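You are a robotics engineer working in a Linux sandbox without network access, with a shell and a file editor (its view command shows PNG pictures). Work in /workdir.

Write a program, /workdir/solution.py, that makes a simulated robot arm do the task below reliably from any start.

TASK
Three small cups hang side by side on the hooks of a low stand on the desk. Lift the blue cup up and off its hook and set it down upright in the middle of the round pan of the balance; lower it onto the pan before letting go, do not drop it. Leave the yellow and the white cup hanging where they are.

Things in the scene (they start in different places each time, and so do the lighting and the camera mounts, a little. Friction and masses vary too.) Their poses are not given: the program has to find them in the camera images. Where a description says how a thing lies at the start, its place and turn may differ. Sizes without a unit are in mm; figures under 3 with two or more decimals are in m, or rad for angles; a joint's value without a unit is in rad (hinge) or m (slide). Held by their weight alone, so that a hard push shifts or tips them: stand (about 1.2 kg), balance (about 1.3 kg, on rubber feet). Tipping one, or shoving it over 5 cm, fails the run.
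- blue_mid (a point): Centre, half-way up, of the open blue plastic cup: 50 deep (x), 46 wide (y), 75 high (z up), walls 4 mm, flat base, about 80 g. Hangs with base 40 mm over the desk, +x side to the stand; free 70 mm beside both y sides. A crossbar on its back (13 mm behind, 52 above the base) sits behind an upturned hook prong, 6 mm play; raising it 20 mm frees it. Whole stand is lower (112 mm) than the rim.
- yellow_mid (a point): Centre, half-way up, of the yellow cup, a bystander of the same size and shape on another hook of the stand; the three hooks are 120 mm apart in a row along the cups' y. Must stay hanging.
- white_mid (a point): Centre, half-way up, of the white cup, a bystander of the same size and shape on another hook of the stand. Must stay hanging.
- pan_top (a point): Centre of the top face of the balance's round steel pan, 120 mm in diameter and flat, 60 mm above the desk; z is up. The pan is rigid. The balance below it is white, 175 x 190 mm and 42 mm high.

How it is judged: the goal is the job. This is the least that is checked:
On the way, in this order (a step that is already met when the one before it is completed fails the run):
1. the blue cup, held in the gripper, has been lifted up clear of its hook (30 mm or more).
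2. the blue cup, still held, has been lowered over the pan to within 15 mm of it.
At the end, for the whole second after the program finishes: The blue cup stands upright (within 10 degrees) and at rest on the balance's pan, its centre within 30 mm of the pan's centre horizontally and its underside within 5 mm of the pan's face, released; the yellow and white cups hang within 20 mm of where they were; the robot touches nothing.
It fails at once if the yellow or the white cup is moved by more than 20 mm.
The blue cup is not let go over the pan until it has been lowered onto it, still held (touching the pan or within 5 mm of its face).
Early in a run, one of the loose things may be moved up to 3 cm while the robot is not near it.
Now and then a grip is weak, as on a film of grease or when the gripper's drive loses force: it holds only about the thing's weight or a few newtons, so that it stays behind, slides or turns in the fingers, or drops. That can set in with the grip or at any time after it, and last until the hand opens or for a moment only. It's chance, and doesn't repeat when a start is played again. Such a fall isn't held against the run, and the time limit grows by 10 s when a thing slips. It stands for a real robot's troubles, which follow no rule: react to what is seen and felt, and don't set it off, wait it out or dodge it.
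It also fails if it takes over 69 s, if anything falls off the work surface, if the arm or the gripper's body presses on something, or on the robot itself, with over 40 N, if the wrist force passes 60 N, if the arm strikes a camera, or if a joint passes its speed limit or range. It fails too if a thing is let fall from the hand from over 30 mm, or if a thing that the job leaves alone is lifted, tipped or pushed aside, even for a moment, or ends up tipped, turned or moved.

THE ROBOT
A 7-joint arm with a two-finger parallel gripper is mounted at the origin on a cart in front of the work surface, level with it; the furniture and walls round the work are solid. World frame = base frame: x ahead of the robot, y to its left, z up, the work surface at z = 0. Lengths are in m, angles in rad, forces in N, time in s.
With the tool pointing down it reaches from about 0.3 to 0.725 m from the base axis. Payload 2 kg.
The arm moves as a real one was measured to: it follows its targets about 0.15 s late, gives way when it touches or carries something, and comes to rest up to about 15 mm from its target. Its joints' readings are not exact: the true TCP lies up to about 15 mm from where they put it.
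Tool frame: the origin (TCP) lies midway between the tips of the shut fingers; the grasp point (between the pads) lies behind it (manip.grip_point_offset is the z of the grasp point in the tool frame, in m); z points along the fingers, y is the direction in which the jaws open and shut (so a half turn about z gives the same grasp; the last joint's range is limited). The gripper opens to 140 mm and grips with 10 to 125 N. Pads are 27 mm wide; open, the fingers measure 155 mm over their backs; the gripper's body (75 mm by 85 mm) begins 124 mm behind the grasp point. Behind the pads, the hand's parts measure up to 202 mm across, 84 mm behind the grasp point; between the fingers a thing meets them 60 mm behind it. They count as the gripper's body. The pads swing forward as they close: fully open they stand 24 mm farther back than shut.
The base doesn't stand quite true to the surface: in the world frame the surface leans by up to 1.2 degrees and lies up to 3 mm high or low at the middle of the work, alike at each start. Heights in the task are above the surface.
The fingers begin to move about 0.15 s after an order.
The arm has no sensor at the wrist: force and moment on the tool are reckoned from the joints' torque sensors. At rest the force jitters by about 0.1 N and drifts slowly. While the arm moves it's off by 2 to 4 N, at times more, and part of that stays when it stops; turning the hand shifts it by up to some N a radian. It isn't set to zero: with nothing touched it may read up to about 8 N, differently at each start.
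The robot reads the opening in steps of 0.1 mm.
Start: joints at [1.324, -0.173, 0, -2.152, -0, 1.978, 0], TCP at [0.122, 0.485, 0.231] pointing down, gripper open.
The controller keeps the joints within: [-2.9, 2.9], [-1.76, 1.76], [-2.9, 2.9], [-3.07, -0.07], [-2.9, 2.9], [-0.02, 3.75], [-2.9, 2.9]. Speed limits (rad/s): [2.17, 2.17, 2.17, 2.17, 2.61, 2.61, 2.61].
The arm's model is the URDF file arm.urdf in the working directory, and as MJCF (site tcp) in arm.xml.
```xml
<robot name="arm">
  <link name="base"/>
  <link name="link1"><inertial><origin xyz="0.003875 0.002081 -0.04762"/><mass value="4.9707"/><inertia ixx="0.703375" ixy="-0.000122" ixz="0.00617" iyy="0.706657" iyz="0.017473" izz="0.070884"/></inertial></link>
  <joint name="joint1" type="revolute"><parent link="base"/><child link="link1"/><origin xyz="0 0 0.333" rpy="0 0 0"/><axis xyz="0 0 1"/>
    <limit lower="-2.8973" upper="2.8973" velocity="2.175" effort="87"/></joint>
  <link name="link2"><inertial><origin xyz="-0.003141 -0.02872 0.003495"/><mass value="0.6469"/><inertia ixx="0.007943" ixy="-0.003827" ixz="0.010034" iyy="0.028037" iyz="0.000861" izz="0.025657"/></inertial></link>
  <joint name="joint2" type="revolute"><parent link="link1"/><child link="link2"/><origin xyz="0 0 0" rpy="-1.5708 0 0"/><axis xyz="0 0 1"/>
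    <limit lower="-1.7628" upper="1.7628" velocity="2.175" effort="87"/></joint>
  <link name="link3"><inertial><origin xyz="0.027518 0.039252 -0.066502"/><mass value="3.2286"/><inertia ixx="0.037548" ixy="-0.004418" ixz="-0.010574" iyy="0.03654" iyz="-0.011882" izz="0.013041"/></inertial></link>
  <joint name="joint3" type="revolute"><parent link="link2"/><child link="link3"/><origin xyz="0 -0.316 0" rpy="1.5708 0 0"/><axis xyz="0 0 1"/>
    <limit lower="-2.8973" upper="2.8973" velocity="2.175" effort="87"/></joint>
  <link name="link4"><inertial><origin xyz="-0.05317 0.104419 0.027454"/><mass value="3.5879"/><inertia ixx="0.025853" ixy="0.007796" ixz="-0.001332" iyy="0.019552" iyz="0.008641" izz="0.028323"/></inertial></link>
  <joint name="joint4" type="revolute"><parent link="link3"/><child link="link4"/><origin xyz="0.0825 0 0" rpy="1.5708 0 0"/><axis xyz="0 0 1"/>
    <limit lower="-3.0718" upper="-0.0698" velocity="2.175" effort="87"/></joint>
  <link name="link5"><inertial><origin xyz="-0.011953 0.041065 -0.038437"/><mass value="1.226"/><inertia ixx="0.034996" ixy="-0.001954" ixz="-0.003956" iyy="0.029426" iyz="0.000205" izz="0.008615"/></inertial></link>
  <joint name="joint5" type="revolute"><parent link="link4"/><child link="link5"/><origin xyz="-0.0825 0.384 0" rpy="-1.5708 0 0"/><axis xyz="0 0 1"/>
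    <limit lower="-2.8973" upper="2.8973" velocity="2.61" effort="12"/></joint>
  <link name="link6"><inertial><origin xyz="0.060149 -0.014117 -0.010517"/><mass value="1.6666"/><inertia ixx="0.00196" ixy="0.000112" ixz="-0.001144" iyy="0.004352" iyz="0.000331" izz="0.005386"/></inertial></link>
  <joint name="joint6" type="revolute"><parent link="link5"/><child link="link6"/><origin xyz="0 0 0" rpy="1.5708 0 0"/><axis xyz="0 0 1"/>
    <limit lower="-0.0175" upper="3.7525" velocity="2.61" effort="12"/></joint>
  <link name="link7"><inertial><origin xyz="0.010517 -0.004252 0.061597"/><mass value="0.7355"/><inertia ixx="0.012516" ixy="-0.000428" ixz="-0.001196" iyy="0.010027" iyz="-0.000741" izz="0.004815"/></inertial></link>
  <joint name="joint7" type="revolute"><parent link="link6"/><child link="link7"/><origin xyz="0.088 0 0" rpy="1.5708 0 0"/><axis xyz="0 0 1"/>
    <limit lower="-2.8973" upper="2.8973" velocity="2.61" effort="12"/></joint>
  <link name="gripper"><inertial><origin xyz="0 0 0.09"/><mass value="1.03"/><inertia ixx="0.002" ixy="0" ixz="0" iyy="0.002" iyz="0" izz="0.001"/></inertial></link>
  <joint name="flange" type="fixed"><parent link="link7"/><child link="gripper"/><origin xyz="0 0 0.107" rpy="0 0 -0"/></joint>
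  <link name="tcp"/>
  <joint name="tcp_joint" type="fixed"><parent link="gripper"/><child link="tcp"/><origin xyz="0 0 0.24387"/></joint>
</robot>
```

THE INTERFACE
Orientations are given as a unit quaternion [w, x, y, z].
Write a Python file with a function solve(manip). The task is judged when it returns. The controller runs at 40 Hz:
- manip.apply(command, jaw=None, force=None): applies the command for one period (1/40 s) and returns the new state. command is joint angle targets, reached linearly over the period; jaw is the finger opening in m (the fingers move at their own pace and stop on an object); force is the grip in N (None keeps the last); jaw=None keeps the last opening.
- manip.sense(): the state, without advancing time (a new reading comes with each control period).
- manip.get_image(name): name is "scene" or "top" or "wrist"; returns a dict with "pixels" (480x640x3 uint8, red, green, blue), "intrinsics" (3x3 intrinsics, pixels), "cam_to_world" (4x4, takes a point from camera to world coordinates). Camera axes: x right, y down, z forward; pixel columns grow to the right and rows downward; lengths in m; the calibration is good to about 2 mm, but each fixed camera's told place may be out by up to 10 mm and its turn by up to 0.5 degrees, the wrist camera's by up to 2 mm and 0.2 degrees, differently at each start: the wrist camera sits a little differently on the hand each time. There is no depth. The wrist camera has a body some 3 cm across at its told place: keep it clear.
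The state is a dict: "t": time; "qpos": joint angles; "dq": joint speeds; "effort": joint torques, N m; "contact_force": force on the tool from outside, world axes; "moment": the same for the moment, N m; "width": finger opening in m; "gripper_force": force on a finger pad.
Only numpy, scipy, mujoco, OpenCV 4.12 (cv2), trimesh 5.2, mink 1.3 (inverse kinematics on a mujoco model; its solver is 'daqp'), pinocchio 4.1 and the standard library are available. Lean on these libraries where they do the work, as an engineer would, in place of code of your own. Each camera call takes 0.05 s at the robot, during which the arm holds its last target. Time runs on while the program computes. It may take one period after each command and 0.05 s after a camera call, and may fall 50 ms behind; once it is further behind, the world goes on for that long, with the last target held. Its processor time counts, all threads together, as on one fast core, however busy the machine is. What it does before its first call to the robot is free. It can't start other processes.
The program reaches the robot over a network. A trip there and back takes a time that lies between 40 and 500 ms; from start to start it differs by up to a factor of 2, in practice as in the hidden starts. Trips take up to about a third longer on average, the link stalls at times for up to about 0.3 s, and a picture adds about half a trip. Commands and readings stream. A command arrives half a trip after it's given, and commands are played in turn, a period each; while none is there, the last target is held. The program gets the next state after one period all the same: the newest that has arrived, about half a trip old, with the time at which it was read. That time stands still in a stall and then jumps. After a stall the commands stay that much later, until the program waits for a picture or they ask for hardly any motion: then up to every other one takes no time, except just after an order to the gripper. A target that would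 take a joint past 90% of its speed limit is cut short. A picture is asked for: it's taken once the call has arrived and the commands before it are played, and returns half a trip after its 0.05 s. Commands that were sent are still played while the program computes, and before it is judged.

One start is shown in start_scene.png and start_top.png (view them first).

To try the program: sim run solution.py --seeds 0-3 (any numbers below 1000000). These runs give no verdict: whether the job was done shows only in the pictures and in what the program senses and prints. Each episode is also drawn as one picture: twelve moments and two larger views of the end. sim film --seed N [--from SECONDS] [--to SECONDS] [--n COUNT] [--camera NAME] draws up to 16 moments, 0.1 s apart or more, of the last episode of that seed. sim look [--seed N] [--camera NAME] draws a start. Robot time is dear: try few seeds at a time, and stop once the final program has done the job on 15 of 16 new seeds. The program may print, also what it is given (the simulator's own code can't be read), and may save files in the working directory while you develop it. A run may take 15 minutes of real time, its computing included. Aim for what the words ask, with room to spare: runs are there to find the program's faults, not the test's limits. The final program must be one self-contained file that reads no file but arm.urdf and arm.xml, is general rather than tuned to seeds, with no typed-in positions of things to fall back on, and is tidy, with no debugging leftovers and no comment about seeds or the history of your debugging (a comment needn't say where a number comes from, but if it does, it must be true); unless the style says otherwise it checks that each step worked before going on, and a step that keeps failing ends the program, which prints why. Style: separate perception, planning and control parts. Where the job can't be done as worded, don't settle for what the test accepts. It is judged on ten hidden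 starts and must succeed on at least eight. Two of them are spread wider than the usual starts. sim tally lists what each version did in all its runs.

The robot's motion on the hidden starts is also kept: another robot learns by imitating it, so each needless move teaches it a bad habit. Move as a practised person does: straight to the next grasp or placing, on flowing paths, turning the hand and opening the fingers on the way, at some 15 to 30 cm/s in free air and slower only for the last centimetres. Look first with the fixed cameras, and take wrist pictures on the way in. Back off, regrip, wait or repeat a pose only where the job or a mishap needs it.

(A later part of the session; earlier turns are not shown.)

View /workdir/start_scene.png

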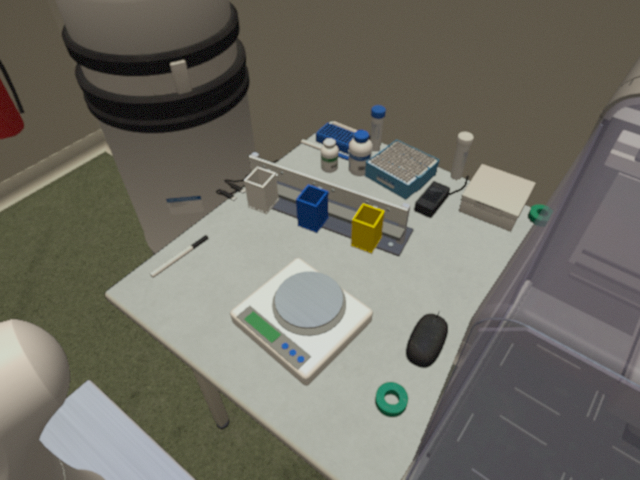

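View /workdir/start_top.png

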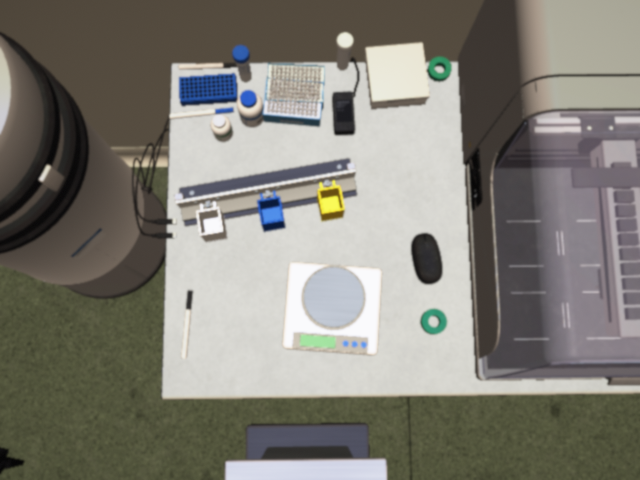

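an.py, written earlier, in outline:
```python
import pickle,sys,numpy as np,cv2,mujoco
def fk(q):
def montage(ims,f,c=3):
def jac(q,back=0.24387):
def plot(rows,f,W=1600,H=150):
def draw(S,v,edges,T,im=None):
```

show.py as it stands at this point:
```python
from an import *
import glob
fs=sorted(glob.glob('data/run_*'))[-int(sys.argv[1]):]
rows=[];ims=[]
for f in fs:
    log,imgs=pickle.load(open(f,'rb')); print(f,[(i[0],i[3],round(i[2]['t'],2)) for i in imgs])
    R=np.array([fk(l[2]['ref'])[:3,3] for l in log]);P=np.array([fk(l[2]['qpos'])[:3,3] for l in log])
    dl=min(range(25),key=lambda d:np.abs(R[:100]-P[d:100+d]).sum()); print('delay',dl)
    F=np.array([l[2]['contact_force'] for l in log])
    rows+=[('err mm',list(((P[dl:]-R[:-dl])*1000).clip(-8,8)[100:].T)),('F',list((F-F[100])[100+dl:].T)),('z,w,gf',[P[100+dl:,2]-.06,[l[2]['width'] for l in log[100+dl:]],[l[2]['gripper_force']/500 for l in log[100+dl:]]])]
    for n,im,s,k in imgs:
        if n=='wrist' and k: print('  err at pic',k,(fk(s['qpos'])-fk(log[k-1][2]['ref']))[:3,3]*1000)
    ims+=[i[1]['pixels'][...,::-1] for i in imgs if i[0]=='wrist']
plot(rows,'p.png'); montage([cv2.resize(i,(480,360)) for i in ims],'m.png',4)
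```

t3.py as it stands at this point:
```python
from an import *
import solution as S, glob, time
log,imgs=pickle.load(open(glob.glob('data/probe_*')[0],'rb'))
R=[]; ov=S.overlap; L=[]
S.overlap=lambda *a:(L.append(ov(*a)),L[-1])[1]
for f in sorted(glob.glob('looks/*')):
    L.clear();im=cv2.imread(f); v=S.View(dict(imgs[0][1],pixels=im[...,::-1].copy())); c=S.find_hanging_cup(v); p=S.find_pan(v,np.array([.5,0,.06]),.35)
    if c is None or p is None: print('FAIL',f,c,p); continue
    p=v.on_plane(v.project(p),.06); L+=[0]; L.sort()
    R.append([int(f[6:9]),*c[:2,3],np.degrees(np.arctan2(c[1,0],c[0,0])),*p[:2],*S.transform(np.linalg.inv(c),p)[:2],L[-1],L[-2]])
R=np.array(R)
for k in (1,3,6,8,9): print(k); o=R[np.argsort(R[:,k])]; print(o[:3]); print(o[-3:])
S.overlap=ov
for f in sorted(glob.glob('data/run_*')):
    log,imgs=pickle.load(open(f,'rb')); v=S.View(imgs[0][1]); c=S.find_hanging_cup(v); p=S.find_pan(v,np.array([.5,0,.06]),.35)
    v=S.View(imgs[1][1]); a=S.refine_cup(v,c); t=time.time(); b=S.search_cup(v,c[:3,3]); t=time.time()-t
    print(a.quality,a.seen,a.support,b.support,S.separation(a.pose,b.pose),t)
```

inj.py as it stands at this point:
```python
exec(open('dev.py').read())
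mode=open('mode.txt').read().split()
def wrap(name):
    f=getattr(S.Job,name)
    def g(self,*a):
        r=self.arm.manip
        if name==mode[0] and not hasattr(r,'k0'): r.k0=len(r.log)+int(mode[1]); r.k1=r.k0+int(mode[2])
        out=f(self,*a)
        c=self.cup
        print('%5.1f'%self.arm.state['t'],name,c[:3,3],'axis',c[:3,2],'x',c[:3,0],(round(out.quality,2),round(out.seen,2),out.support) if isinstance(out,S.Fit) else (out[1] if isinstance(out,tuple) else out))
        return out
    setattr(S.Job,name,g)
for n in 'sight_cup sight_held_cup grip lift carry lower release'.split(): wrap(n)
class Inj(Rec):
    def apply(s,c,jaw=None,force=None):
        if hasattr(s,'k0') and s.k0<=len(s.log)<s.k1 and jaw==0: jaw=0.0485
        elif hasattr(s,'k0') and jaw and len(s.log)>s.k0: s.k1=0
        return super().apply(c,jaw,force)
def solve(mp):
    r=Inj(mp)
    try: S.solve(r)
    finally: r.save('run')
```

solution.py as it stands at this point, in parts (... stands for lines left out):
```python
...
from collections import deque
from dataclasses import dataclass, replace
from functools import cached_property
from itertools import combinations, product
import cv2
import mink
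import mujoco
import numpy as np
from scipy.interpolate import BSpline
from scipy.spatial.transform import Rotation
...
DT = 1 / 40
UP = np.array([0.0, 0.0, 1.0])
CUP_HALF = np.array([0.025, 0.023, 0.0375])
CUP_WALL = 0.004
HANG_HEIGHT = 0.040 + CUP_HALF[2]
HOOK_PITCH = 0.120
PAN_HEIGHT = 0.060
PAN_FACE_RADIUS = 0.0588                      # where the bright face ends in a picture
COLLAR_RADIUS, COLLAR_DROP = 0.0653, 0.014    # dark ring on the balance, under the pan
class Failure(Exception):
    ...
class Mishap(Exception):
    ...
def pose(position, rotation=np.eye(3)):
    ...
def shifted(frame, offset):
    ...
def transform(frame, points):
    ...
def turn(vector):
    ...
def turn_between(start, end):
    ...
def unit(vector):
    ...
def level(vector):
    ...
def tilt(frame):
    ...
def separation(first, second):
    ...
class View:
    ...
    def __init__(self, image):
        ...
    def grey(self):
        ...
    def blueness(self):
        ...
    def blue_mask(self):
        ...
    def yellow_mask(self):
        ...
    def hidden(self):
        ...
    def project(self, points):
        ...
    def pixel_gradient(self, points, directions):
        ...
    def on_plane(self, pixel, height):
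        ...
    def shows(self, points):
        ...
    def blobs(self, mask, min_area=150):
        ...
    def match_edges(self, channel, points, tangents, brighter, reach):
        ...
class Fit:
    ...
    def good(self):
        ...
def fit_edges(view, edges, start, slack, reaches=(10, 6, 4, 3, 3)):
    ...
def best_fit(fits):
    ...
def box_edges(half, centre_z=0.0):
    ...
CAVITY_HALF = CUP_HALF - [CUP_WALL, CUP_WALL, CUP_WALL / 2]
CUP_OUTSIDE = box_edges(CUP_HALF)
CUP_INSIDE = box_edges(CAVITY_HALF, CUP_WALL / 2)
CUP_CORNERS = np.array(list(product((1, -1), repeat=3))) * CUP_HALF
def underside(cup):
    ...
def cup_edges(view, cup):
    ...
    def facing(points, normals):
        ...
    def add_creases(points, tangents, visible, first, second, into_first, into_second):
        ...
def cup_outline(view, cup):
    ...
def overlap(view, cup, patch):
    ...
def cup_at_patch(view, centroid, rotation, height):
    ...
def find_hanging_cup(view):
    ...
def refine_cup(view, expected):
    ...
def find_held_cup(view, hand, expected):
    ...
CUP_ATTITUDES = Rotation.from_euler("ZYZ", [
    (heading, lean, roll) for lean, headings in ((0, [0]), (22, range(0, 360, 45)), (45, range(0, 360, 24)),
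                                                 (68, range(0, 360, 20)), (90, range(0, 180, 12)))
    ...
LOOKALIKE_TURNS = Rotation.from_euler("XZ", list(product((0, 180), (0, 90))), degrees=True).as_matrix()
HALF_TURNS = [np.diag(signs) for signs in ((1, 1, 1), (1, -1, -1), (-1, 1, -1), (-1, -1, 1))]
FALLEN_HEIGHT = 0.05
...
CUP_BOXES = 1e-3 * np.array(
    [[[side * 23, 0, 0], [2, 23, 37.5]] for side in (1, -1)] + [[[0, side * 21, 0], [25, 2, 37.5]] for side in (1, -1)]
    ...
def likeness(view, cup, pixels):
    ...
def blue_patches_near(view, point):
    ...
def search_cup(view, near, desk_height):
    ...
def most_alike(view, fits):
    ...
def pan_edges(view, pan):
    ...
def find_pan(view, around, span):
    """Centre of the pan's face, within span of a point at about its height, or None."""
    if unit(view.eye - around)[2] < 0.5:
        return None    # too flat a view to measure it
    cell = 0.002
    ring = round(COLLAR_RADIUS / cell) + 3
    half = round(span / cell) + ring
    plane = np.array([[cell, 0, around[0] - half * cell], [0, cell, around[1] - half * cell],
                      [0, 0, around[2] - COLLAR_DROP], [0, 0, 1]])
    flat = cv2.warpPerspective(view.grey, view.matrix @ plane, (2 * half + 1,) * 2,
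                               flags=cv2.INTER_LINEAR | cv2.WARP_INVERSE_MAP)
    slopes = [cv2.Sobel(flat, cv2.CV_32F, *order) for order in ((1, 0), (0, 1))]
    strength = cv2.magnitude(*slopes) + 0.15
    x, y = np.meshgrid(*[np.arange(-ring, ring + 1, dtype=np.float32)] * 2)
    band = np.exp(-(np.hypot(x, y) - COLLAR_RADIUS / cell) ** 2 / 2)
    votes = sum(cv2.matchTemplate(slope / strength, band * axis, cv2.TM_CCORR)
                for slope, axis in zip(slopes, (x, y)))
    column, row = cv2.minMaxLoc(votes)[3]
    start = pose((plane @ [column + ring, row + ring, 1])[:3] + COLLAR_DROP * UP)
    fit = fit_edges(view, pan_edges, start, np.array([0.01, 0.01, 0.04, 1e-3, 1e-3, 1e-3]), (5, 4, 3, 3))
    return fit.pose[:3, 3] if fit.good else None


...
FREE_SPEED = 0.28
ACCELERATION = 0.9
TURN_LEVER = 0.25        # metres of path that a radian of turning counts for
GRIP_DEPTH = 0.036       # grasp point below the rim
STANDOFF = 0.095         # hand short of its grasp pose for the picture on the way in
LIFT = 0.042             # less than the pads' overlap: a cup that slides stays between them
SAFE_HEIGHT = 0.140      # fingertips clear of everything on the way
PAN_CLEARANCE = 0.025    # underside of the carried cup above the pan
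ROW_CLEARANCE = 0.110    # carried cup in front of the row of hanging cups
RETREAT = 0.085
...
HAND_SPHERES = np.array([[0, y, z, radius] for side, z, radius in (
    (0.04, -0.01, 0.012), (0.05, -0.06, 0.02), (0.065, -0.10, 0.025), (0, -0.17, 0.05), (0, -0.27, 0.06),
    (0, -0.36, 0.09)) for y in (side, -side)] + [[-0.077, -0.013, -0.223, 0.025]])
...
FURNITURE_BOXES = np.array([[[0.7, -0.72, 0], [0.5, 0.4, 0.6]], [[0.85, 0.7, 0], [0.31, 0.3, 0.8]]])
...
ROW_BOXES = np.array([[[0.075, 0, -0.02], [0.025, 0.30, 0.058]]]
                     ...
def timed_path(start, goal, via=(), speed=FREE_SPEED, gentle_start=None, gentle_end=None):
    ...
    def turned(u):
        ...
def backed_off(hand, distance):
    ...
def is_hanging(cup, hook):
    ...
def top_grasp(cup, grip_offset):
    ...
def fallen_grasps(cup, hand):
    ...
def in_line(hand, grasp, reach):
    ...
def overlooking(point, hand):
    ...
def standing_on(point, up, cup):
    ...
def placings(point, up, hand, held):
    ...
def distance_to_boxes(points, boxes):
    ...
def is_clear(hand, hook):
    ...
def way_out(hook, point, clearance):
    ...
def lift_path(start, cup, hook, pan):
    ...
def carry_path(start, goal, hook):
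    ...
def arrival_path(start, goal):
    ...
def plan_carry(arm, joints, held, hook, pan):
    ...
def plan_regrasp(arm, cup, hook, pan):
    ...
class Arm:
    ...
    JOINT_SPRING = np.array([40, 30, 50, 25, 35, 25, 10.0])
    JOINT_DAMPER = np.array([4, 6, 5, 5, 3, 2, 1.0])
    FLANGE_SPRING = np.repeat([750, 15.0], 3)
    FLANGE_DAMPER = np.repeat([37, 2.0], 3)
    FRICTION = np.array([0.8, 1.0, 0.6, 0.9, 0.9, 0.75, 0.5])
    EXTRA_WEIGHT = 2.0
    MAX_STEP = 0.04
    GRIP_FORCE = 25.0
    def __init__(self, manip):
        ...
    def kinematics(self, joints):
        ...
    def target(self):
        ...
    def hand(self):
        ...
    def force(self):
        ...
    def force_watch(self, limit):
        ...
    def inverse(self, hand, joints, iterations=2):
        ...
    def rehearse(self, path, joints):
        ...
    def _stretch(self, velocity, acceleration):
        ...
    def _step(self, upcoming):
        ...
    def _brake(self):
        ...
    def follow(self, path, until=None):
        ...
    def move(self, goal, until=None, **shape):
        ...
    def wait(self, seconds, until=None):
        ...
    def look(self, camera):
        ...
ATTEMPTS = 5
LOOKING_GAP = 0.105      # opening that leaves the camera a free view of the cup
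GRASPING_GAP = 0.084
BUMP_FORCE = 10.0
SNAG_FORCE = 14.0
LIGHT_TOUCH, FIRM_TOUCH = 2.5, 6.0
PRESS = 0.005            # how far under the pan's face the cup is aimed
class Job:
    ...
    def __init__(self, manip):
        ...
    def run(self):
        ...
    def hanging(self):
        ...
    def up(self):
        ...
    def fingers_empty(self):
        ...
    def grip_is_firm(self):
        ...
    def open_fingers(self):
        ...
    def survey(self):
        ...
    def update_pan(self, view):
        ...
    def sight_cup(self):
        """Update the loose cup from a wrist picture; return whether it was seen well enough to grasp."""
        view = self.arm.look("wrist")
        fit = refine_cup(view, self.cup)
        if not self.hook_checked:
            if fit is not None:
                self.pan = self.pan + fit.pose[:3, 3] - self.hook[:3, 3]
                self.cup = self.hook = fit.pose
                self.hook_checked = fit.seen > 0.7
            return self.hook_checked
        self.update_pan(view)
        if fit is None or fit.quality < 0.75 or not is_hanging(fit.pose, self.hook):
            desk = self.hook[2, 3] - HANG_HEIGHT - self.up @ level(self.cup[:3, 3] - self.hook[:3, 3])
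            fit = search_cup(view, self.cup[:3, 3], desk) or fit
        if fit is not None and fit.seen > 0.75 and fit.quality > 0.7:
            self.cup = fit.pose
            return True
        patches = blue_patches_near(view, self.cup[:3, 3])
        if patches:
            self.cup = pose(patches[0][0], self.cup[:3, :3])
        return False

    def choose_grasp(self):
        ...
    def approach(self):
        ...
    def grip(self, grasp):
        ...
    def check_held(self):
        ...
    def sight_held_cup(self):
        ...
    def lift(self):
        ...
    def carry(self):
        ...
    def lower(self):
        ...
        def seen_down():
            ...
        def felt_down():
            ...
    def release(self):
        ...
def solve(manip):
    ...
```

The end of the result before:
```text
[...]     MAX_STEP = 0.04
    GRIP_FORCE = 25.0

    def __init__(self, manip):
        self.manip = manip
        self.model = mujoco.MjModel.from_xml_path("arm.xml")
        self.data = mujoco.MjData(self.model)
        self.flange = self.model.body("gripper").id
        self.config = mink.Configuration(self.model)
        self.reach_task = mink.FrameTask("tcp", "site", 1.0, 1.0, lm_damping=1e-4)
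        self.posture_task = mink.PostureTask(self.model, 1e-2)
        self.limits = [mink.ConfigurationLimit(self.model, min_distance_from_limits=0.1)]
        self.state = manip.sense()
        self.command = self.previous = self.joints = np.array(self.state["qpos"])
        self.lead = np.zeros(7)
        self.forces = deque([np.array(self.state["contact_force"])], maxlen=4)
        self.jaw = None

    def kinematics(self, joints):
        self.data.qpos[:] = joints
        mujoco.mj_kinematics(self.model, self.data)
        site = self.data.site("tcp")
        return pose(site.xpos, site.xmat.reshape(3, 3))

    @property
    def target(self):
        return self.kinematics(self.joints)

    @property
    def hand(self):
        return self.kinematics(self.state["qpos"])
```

```bash
cd /workdir; cat > t7.py <<'E'
from an import *
import solution as S, glob
fe=S.fit_edges; last=[None]
def f2(*a):
    last[0]=fe(*a); return last[0]
S.fit_edges=f2; out=[]
for f in sorted(glob.glob('data/run_*')):
    log,imgs=pickle.load(open(f,'rb')); v=S.View(imgs[0][1]); c=S.find_hanging_cup(v); p=S.find_pan(v,np.array([.5,0,.06]),.35); p=v.on_plane(v.project(p),.06)
    h=S.refine_cup(S.View(imgs[1][1]),c).pose; p=p+h[:3,3]-c[:3,3]
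    p[2]=h[2,3]-.0175-h[:3,2]@S.level(p-h[:3,3]); s=f[-9:]
    for i in imgs[1:8]:
        v=S.View(i[1]); r=S.find_pan(v,p,.08); l=last[0]
        if r is None: s+=' | --'; continue
        s+=' | %+.0f q%.2f s%.2f n%d'%((r[2]-p[2])*1000,l.quality,l.seen,l.support)
        if abs(r[2]-p[2])>.006: out.append(cv2.resize(draw(S,v,S.pan_edges,l.pose),(640,480),interpolation=cv2.INTER_AREA))
    print(s)
if out: montage(out[:6],'m.png')
E
python t7.py; python show.py 2 >/dev/null; python t7.py >/dev/null
```

View /workdir/m.png

View /workdir/p.png

```text
98236.pkl | +6 q1.00 s0.70 n66 | +6 q1.00 s0.67 n60 | +2 q1.00 s0.91 n95 | +3 q1.00 s1.00 n110
98241.pkl | +6 q0.94 s1.00 n76 | +8 q0.78 s0.79 n37 | +9 q0.96 s0.97 n91 | +10 q1.00 s1.00 n110
05671.pkl | +2 q0.69 s0.96 n45 | +2 q0.83 s0.79 n54 | +3 q0.95 s0.96 n82 | +4 q0.82 s0.99 n67
05677.pkl | +3 q0.93 s0.82 n77 | +3 q0.92 s0.78 n64 | +1 q0.99 s0.95 n91 | +2 q1.00 s1.00 n106
05682.pkl | +4 q0.93 s1.00 n82 | +5 q0.91 s0.78 n57 | +6 q0.99 s0.95 n91 | +7 q0.99 s0.97 n102
05686.pkl | +3 q0.91 s0.78 n66 | +5 q0.87 s0.69 n45 | +6 q0.96 s1.00 n88 | +6 q0.98 s1.00 n102
06664.pkl | +4 q0.92 s1.00 n70 | +10 q0.75 s0.70 n27 | +9 q0.77 s0.74 n30 | +12 q0.72 s0.61 n20 | +7 q0.95 s1.00 n90 | +8 q0.99 s1.00 n106
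06843.pkl | +14 q1.00 s0.47 n40 | -- | +0 q0.99 s0.92 n96 | +0 q0.99 s1.00 n102
06967.pkl | -- | -- | -1 q0.90 s0.99 n61 | -1 q0.92 s0.99 n67 | -- | -- | -3 q0.88 s0.94 n77
07882.pkl | +14 q1.00 s0.47 n40 | -- | +0 q0.97 s1.00 n99 | +2 q0.98 s1.00 n120 | -- | -0 q0.97 s0.68 n56 | +4 q0.88 s1.00 n60
09301.pkl | +14 q1.00 s0.47 n40 | -- | +0 q0.96 s1.00 n96 | +1 q0.99 s0.72 n77 | +2 q0.98 s0.90 n107 | -1 q0.98 s0.77 n81
09646.pkl | +13 q1.00 s0.57 n47 | +13 q0.95 s0.53 n37 | -0 q0.97 s0.93 n87 | +2 q0.98 s0.79 n60 | -- | -1 q0.99 s0.94 n94 | -1 q0.98 s0.97 n89
09965.pkl | +5 q1.00 s0.65 n62 | -- | +3 q0.94 s1.00 n88 | +3 q1.00 s1.00 n100 | +3 q0.99 s0.84 n95 | +3 q0.98 s1.00 n119 | +3 q0.99 s0.72 n79
11068.pkl | +5 q1.00 s0.65 n62 | -- | +3 q0.94 s1.00 n88 | +3 q0.99 s1.00 n98 | +3 q0.99 s0.82 n97 | +4 q1.00 s0.56 n69 | +3 q0.94 s0.95 n77
11257.pkl | +3 q0.99 s0.76 n82 | +4 q0.98 s0.69 n64 | +3 q0.94 s1.00 n86 | +4 q0.99 s1.00 n108
11275.pkl | +4 q1.00 s0.88 n109 | +4 q0.99 s0.78 n81 | +3 q0.99 s0.95 n91 | +5 q1.00 s1.00 n120
12243.pkl | -- | -- | -1 q0.99 s0.93 n89 | -0 q1.00 s1.00 n106
12265.pkl | +5 q0.92 s0.80 n56 | +16 q0.82 s0.51 n25 | +17 q0.90 s0.51 n31 | -1 q0.90 s0.92 n76 | -1 q0.85 s1.00 n75
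```

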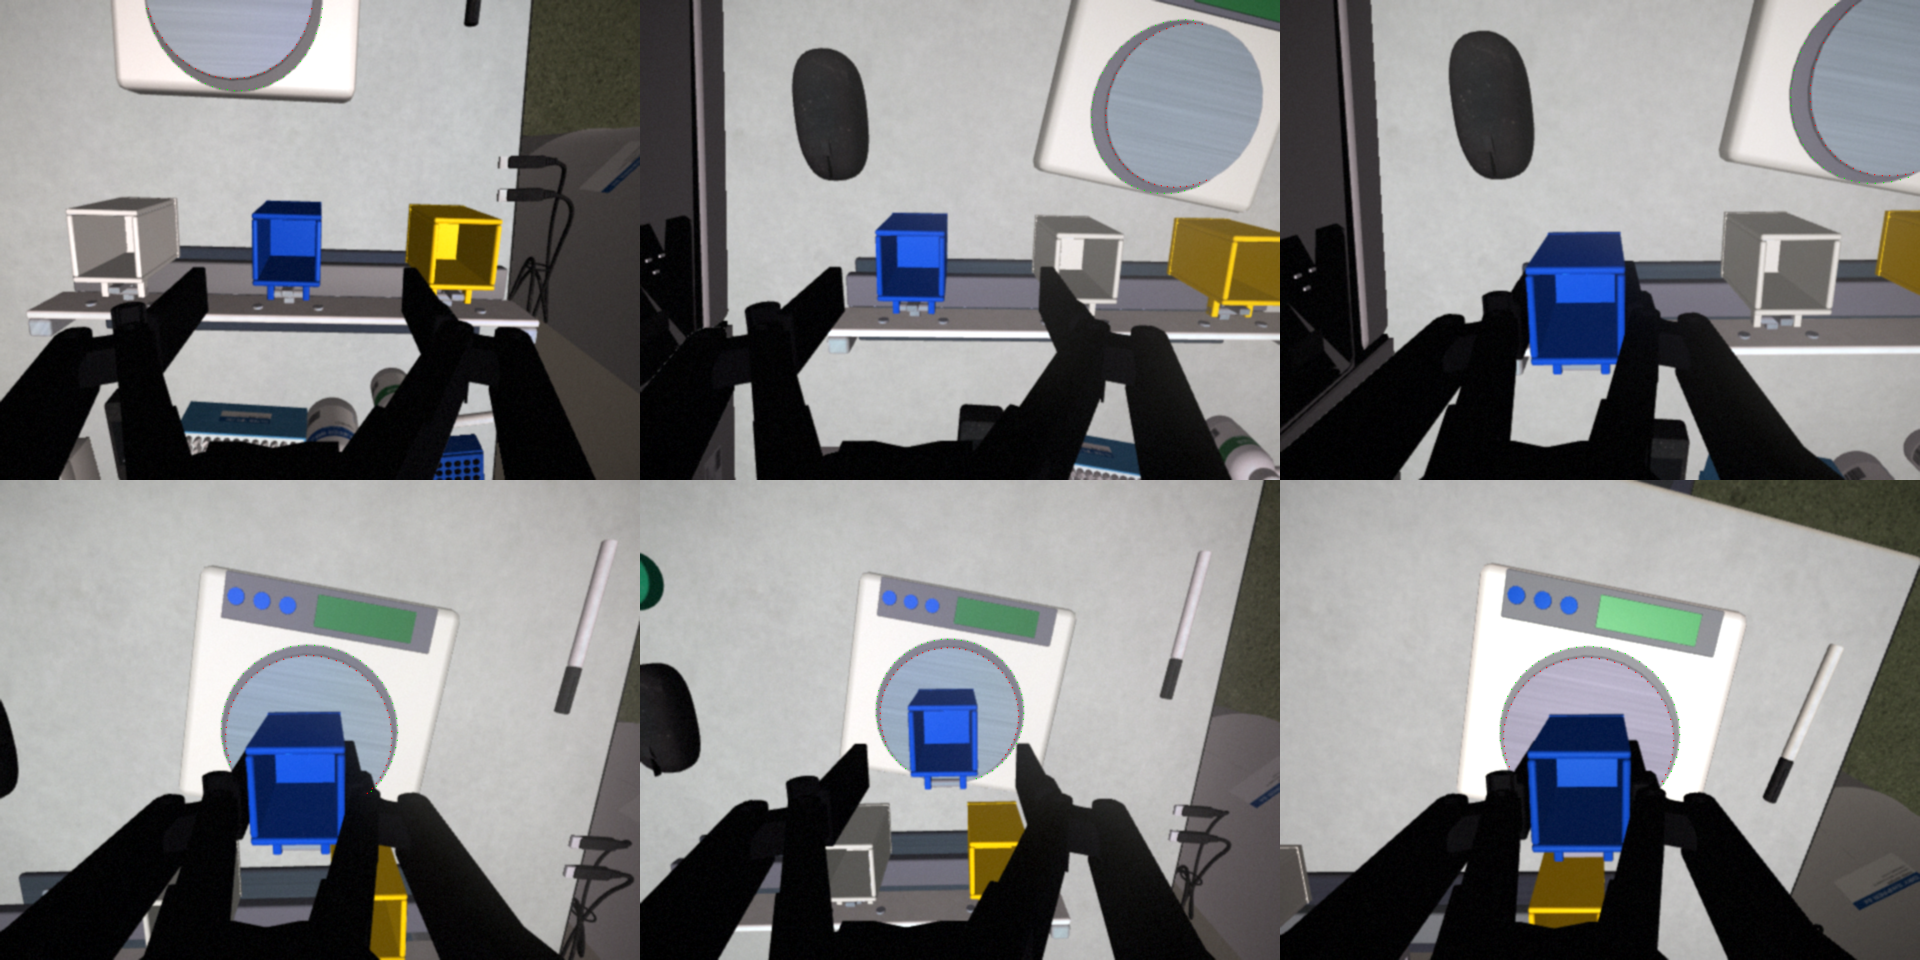

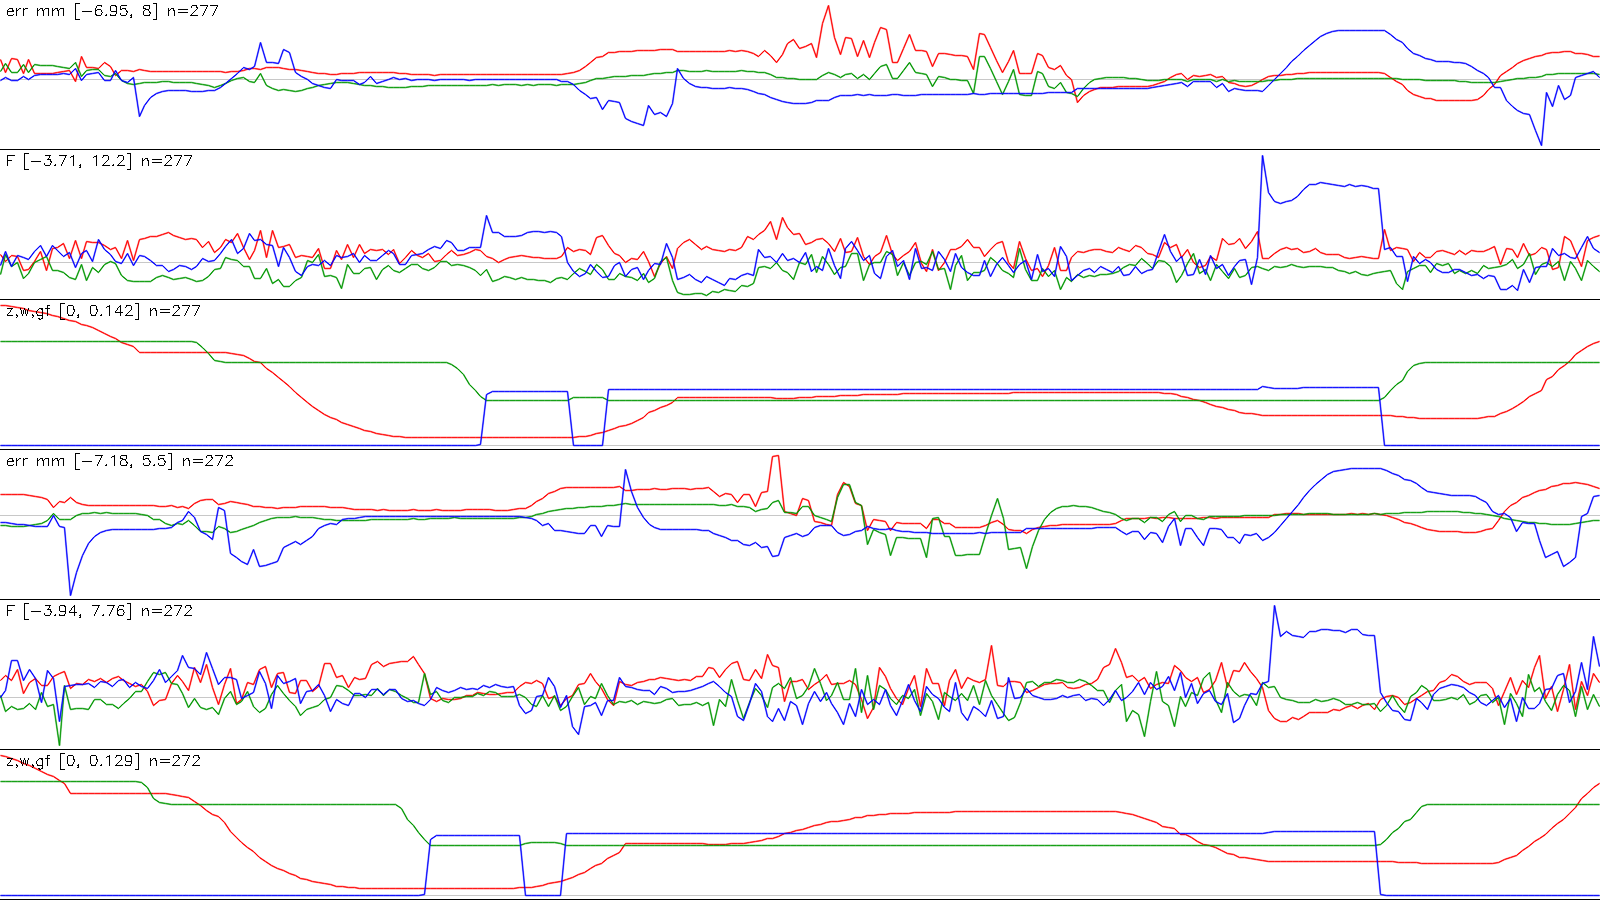

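```bash
cd /workdir; python - <<'E'
p='parts/1_perc.py'; s=open(p).read()
s=s.replace('''    fit = fit_edges(view, pan_edges, start, np.array([0.01, 0.01, 0.04, 1e-3, 1e-3, 1e-3]), (5, 4, 3, 3))
''','''    for height_slack in (0.04, 1e-4):    # a short arc does not tell the height: keep the known one
        fit = fit_edges(view, pan_edges, start, np.array([0.01, 0.01, height_slack, 1e-3, 1e-3, 1e-3]), (5, 4, 3, 3))
        if fit.seen > 0.75:
            break
''')
open(p,'w').write(s)
p='parts/4_task.py'; s=open(p).read()
s=s.replace('''            desk = self.hook[2, 3] - HANG_HEIGHT - self.up @ level(self.cup[:3, 3] - self.hook[:3, 3])
            fit = search_cup(view, self.cup[:3, 3], desk) or fit''','''            fit = search_cup(view, self.cup[:3, 3], self.pan[2] - PAN_HEIGHT) or fit''')
open(p,'w').write(s)
E
cat parts/*.py > solution.py; python t7.py | cut -c1-120; python t3.py | grep FAIL; echo lift 3 11 > mode.txt; sim run inj.py --seeds 296,237
```

```text
98236.pkl | +0 q0.94 s0.70 n58 | +0 q0.94 s0.69 n54 | +2 q1.00 s0.91 n95 | +3 q1.00 s1.00 n110
98241.pkl | +6 q0.94 s1.00 n76 | +8 q0.78 s0.79 n37 | +9 q0.96 s0.97 n91 | +10 q1.00 s1.00 n110
05671.pkl | +2 q0.69 s0.96 n45 | +2 q0.83 s0.79 n54 | +3 q0.95 s0.96 n82 | +4 q0.82 s0.99 n67
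05677.pkl | +3 q0.93 s0.82 n77 | +3 q0.92 s0.78 n64 | +1 q0.99 s0.95 n91 | +2 q1.00 s1.00 n106
05682.pkl | +4 q0.93 s1.00 n82 | +5 q0.91 s0.78 n57 | +6 q0.99 s0.95 n91 | +7 q0.99 s0.97 n102
05686.pkl | +3 q0.91 s0.78 n66 | +0 q0.77 s0.69 n33 | +6 q0.96 s1.00 n88 | +6 q0.98 s1.00 n102
06664.pkl | +4 q0.92 s1.00 n70 | +0 q0.70 s0.72 n22 | +0 q0.71 s0.74 n24 | +0 q0.65 s0.62 n14 | +7 q0.95 s1.00 n90 | +8 
06843.pkl | +0 q0.88 s0.45 n30 | -- | +0 q0.99 s0.92 n96 | +0 q0.99 s1.00 n102
06967.pkl | -- | -- | -1 q0.90 s0.99 n61 | -1 q0.92 s0.99 n67 | -- | -- | -3 q0.88 s0.94 n77
07882.pkl | +0 q0.88 s0.45 n30 | -- | +0 q0.97 s1.00 n99 | +2 q0.98 s1.00 n120 | -- | +0 q0.97 s0.68 n56 | +4 q0.88 s1.0
09301.pkl | +0 q0.95 s0.45 n36 | -- | +0 q0.96 s1.00 n96 | +0 q0.99 s0.72 n77 | +2 q0.98 s0.90 n107 | -1 q0.98 s0.77 n81
09646.pkl | +0 q0.76 s0.60 n25 | +0 q0.72 s0.55 n19 | -0 q0.97 s0.93 n87 | +2 q0.98 s0.79 n60 | -- | -1 q0.99 s0.94 n94 
09965.pkl | +0 q0.95 s0.65 n56 | -- | +3 q0.94 s1.00 n88 | +3 q1.00 s1.00 n100 | +3 q0.99 s0.84 n95 | +3 q0.98 s1.00 n11
11068.pkl | +0 q0.95 s0.65 n56 | -- | +3 q0.94 s1.00 n88 | +3 q0.99 s1.00 n98 | +3 q0.99 s0.82 n97 | +0 q0.76 s0.57 n37 
11257.pkl | +3 q0.99 s0.76 n82 | +0 q0.95 s0.69 n60 | +3 q0.94 s1.00 n86 | +4 q0.99 s1.00 n108
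11275.pkl | +4 q1.00 s0.88 n109 | +4 q0.99 s0.78 n81 | +3 q0.99 s0.95 n91 | +5 q1.00 s1.00 n120
12243.pkl | -- | -- | -1 q0.99 s0.93 n89 | -0 q1.00 s1.00 n106
12265.pkl | +5 q0.92 s0.80 n56 | -- | -- | -1 q0.90 s0.92 n76 | -1 q0.85 s1.00 n75
seed 296: ran (17.79 s)
  peaks (forces smoothed over 0.04 s; joint_speed as a share of its limit): {'wrist_N': 5.42, 'joint_speed': 0.3}
  printed:
      4.7 sight_cup [ 0.5483 -0.1025  0.0827] axis [-0.0191  0.026   0.9995] x [ 0.8563 -0.5157  0.0298] True
      6.3 grip [ 0.5483 -0.1025  0.0827] axis [-0.0191  0.026   0.9995] x [ 0.8563 -0.5157  0.0298] None
      7.6 sight_held_cup [ 0.5477 -0.1004  0.1055] axis [-0.0119  0.0332  0.9994] x [ 0.8593 -0.5108  0.0272] True
    Grasping afresh: the cup slipped in the fingers.
      9.5 sight_cup [ 0.5478 -0.1026  0.0825] axis [-0.0156  0.0307  0.9994] x [ 0.8578 -0.5131  0.0292] True
     10.7 grip [ 0.5478 -0.1026  0.0825] axis [-0.0156  0.0307  0.9994] x [ 0.8578 -0.5131  0.0292] None
     11.9 sight_held_cup [ 0.5484 -0.1022  0.1257] axis [-0.0219  0.0365  0.9991] x [ 0.858  -0.5123  0.0376] False
     11.9 lift [ 0.5484 -0.1022  0.1257] axis [-0.0219  0.0365  0.9991] x [ 0.858  -0.5123  0.0376] None
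     13.7 sight_held_cup [0.4953 0.0534 0.1267] axis [-0.0239  0.0274  0.9993] x [ 0.8586 -0.5115  0.0346] False
     13.7 carry [0.4953 0.0534 0.1267] axis [-0.0239  0.0274  0.9993] x [ 0.8586 -0.5115  0.0346] None
     14.6 lower [0.4953 0.0534 0.1267] axis [-0.0239  0.0274  0.9993] x [ 0.8586 -0.5115  0.0346] None
    Done: the blue cup stands 2 mm from the middle of the pan.
     16.4 release [0.4941 0.0536 0.1037] axis [-0.0203  0.0276  0.9994] x [ 0.8606 -0.5083  0.0316] None
    saved data/run_17992212938.pkl
seed 237: ran (17.67 s, 0.05 s of it while the program computed)
  peaks (forces smoothed over 0.04 s; joint_speed as a share of its limit): {'wrist_N': 5.36, 'joint_speed': 0.38}
  printed:
      4.2 sight_cup [ 0.601  -0.1237  0.0838] axis [-0.0149  0.0249  0.9996] x [0.9717 0.236  0.0086] True
      6.0 grip [ 0.601  -0.1237  0.0838] axis [-0.0149  0.0249  0.9996] x [0.9717 0.236  0.0086] None
      7.2 sight_held_cup [ 0.6015 -0.1236  0.1064] axis [-0.0174  0.0216  0.9996] x [0.9703 0.2415 0.0117] True
    Grasping afresh: the cup slipped in the fingers.
      9.0 sight_cup [ 0.6024 -0.1236  0.084 ] axis [-0.0172  0.0199  0.9997] x [0.9715 0.2368 0.012 ] True
     10.2 grip [ 0.6024 -0.1236  0.084 ] axis [-0.0172  0.0199  0.9997] x [0.9715 0.2368 0.012 ] None
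     11.4 sight_held_cup [ 0.6041 -0.1234  0.1266] axis [-0.0243  0.0218  0.9995] x [0.9708 0.2392 0.0184] False
     11.4 lift [ 0.6041 -0.1234  0.1266] axis [-0.0243  0.0218  0.9995] x [0.9708 0.2392 0.0184] None
     13.6 sight_held_cup [0.4769 0.0912 0.1271] axis [-0.0178  0.0241  0.9995] x [0.971  0.2389 0.0115] False
     13.6 carry [0.4769 0.0912 0.1271] axis [-0.0178  0.0241  0.9995] x [0.971  0.2389 0.0115] None
     14.6 lower [0.4769 0.0912 0.1271] axis [-0.0178  0.0241  0.9995] x [0.971  0.2389 0.0115] None
    Done: the blue cup stands 2 mm from the middle of the pan.
     16.3 release [0.477  0.0933 0.1034] axis [-0.0159  0.0256  0.9995] x [0.9703 0.2417 0.0092] None
    saved data/run_17992212947.pkl
seed 237 drawn, picture: /workdir/pics/film_22_237.png
seed 296 drawn, picture: /workdir/pics/film_22_296.png
2 run
Traceback (most recent call last):
  File "/workdir/t3.py", line 16, in <module>
    v=S.View(imgs[1][1]); a=S.refine_cup(v,c); t=time.time(); b=S.search_cup(v,c[:3,3]); t=time.time()-t
                                                                ~~~~~~~~~~~~^^^^^^^^^^^
TypeError: search_cup() missing 1 required positional argument: 'desk_height'
```

```bash
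cd /workdir; python -m pyflakes solution.py 2>/dev/null; md5sum solution.py; sim run solution.py --seeds 5000-5007
```

```text
c7e39c9bbb4e5e1a63129887b7d6901b  solution.py
seed 5000: ran (12.73 s)
  peaks (forces smoothed over 0.04 s; joint_speed as a share of its limit): {'wrist_N': 4.36, 'joint_speed': 0.4}
  printed:
    Done: the blue cup stands 1 mm from the middle of the pan.
seed 5001: ran (13.22 s)
  peaks (forces smoothed over 0.04 s; joint_speed as a share of its limit): {'wrist_N': 5.69, 'joint_speed': 0.4}
  printed:
    Done: the blue cup stands 1 mm from the middle of the pan.
seed 5002: ran (13.61 s)
  peaks (forces smoothed over 0.04 s; joint_speed as a share of its limit): {'wrist_N': 5.47, 'joint_speed': 0.44}
  printed:
    Done: the blue cup stands 1 mm from the middle of the pan.
seed 5003: ran (12.55 s)
  peaks (forces smoothed over 0.04 s; joint_speed as a share of its limit): {'wrist_N': 5.51, 'joint_speed': 0.34}
  printed:
    Done: the blue cup stands 1 mm from the middle of the pan.
seed 5004: ran (12.74 s)
  peaks (forces smoothed over 0.04 s; joint_speed as a share of its limit): {'wrist_N': 5.14, 'joint_speed': 0.35}
  printed:
    Done: the blue cup stands 1 mm from the middle of the pan.
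seed 5005: ran (13.4 s)
  peaks (forces smoothed over 0.04 s; joint_speed as a share of its limit): {'wrist_N': 5.18, 'joint_speed': 0.37}
  printed:
    Done: the blue cup stands 3 mm from the middle of the pan.
seed 5006: ran (12.32 s)
  peaks (forces smoothed over 0.04 s; joint_speed as a share of its limit): {'wrist_N': 4.97, 'joint_speed': 0.39}
  printed:
    Done: the blue cup stands 0 mm from the middle of the pan.
seed 5007: ran (12.49 s)
  peaks (forces smoothed over 0.04 s; joint_speed as a share of its limit): {'wrist_N': 5.59, 'joint_speed': 0.34}
  printed:
    Done: the blue cup stands 1 mm from the middle of the pan.
seed 5000 drawn, picture: /workdir/pics/film_30_5000.png
seed 5001 drawn, picture: /workdir/pics/film_30_5001.png
seed 5002 drawn, picture: /workdir/pics/film_30_5002.png
seed 5003 drawn, picture: /workdir/pics/film_30_5003.png
seed 5004 drawn, picture: /workdir/pics/film_30_5004.png
seed 5005 drawn, picture: /workdir/pics/film_30_5005.png
seed 5006 drawn, picture: /workdir/pics/film_30_5006.png
seed 5007 drawn, picture: /workdir/pics/film_30_5007.png
8 run
```

```bash
cd /workdir; sim run solution.py --seeds 5008-5015; python - <<'E'
from an import *
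import glob
fs=[sorted(glob.glob('pics/film_*_%d.png'%s))[-1] for s in range(5000,5016)]
o=[]
for f in fs:
    im=cv2.imread(f); o.append(np.hstack([cv2.resize(im[0:225,0:300],(320,240)),cv2.resize(im[450:675,900:1200],(320,240)),cv2.resize(im[675:,:600],(320,240),interpolation=cv2.INTER_AREA)]))
montage(o,'m.png',2)
E
sim tally solution.py
```

View /workdir/m.png

```text
seed 5008: ran (13.15 s)
  peaks (forces smoothed over 0.04 s; joint_speed as a share of its limit): {'wrist_N': 4.47, 'joint_speed': 0.45}
  printed:
    Done: the blue cup stands 2 mm from the middle of the pan.
seed 5009: ran (12.83 s)
  peaks (forces smoothed over 0.04 s; joint_speed as a share of its limit): {'wrist_N': 6.33, 'joint_speed': 0.41}
  printed:
    Done: the blue cup stands 1 mm from the middle of the pan.
seed 5010: ran (12.28 s)
  peaks (forces smoothed over 0.04 s; joint_speed as a share of its limit): {'wrist_N': 5.32, 'joint_speed': 0.34}
  printed:
    Done: the blue cup stands 1 mm from the middle of the pan.
seed 5011: ran (12.43 s, 0.05 s of it while the program computed)
  peaks (forces smoothed over 0.04 s; joint_speed as a share of its limit): {'wrist_N': 6.29, 'joint_speed': 0.34}
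  printed:
    Done: the blue cup stands 3 mm from the middle of the pan.
seed 5012: ran (12.47 s)
  peaks (forces smoothed over 0.04 s; joint_speed as a share of its limit): {'wrist_N': 5.71, 'joint_speed': 0.34}
  printed:
    Done: the blue cup stands 3 mm from the middle of the pan.
seed 5013: ran (12.47 s)
  peaks (forces smoothed over 0.04 s; joint_speed as a share of its limit): {'wrist_N': 6.27, 'joint_speed': 0.37}
  printed:
    Done: the blue cup stands 1 mm from the middle of the pan.
seed 5014: ran (12.6 s)
  peaks (forces smoothed over 0.04 s; joint_speed as a share of its limit): {'wrist_N': 5.04, 'joint_speed': 0.31}
  printed:
    Done: the blue cup stands 2 mm from the middle of the pan.
seed 5015: ran (13.86 s)
  peaks (forces smoothed over 0.04 s; joint_speed as a share of its limit): {'wrist_N': 6.57, 'joint_speed': 0.41}
  printed:
    Done: the blue cup stands 4 mm from the middle of the pan.
seed 5008 drawn, picture: /workdir/pics/film_38_5008.png
seed 5009 drawn, picture: /workdir/pics/film_38_5009.png
seed 5010 drawn, picture: /workdir/pics/film_38_5010.png
seed 5011 drawn, picture: /workdir/pics/film_38_5011.png
seed 5012 drawn, picture: /workdir/pics/film_38_5012.png
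seed 5013 drawn, picture: /workdir/pics/film_38_5013.png
seed 5014 drawn, picture: /workdir/pics/film_38_5014.png
seed 5015 drawn, picture: /workdir/pics/film_38_5015.png
8 run
version 1, probe.py: 1 runs, on seeds 0; peak wrist force 0 N, highest fall 0 mm, largest shift of a thing to be left alone 0 mm
version 2, probe.py: 1 runs, on seeds 0; peak wrist force 11 N, highest fall 0 mm, largest shift of a thing to be left alone 0 mm
version 3, dev.py: 6 runs, on seeds 1-6; peak wrist force 6 N, highest fall 0 mm, largest shift of a thing to be left alone 0 mm
version 4, inj.py: 3 runs, on seeds 115,124,177; peak wrist force 5 N, highest fall 65 mm, largest shift of a thing to be left alone 0 mm
version 5, inj.py: 11 runs, on seeds 100,104,110,112,115,215,237,296,318; peak wrist force 9 N, highest fall 65 mm, largest shift of a thing to be left alone 0 mm
version 6, solution.py as it stands: 16 runs, on seeds 5000-5015; peak wrist force 7 N, highest fall 0 mm, largest shift of a thing to be left alone 0 mm
```

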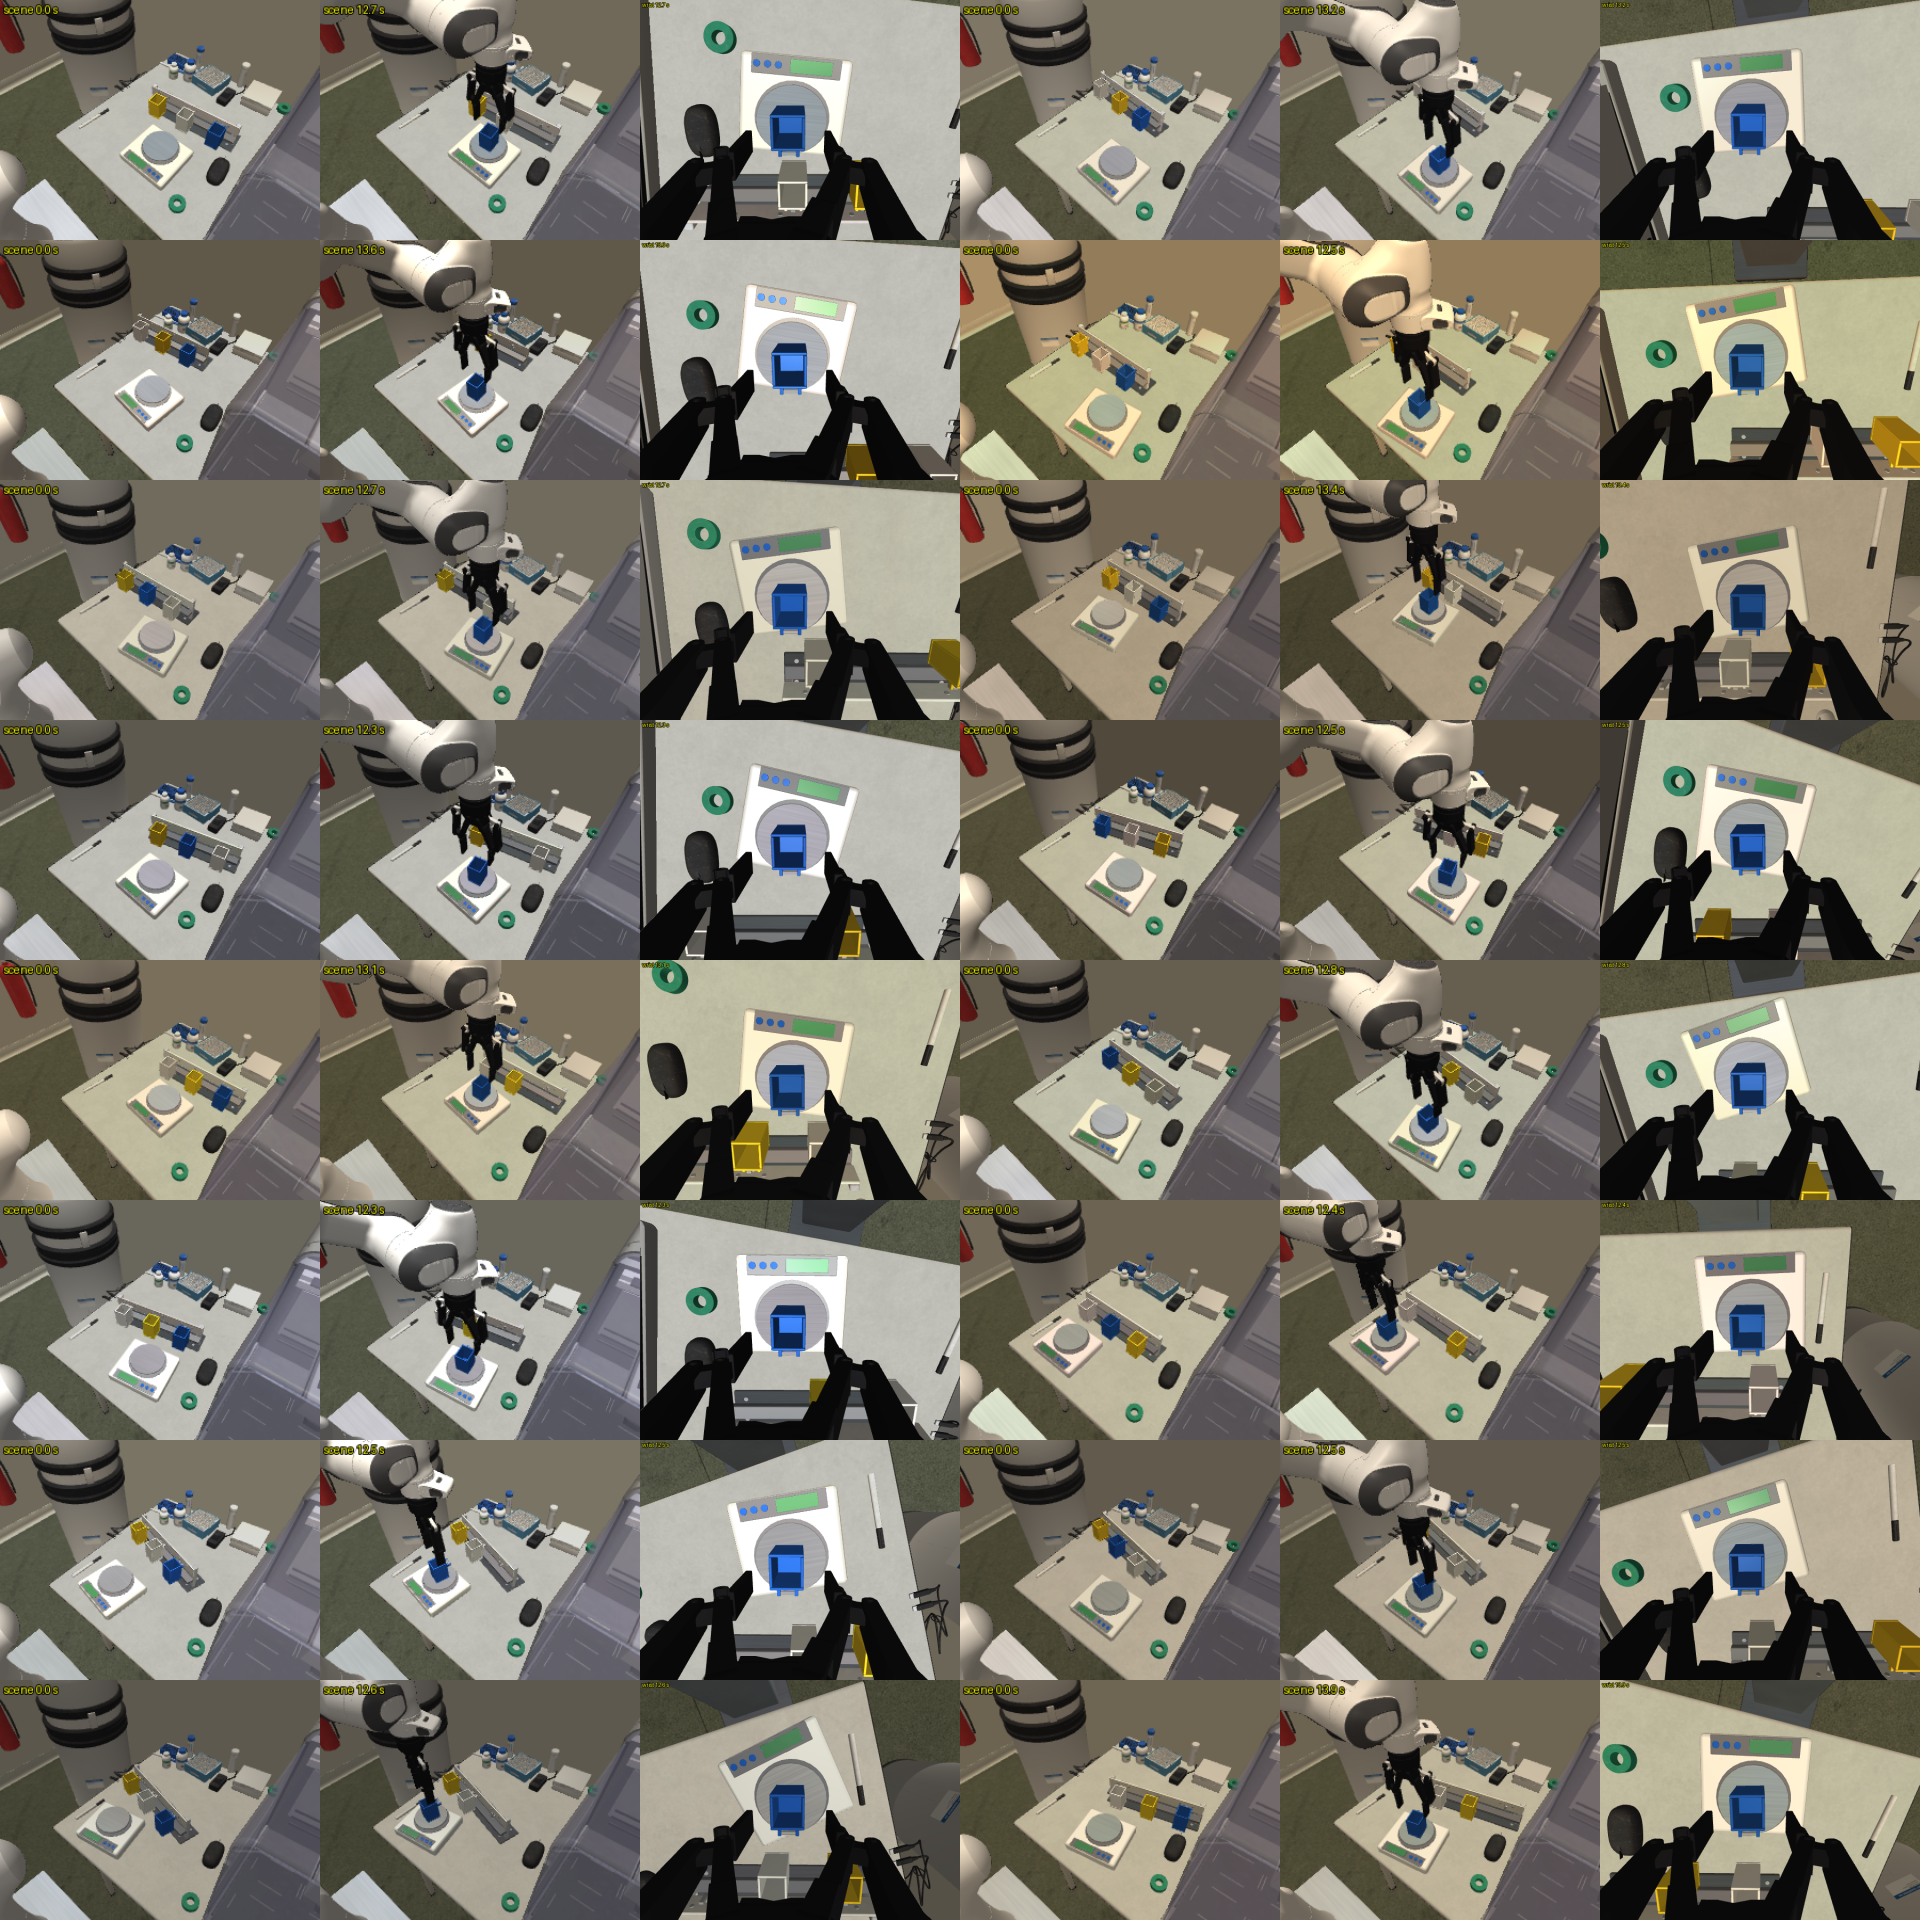

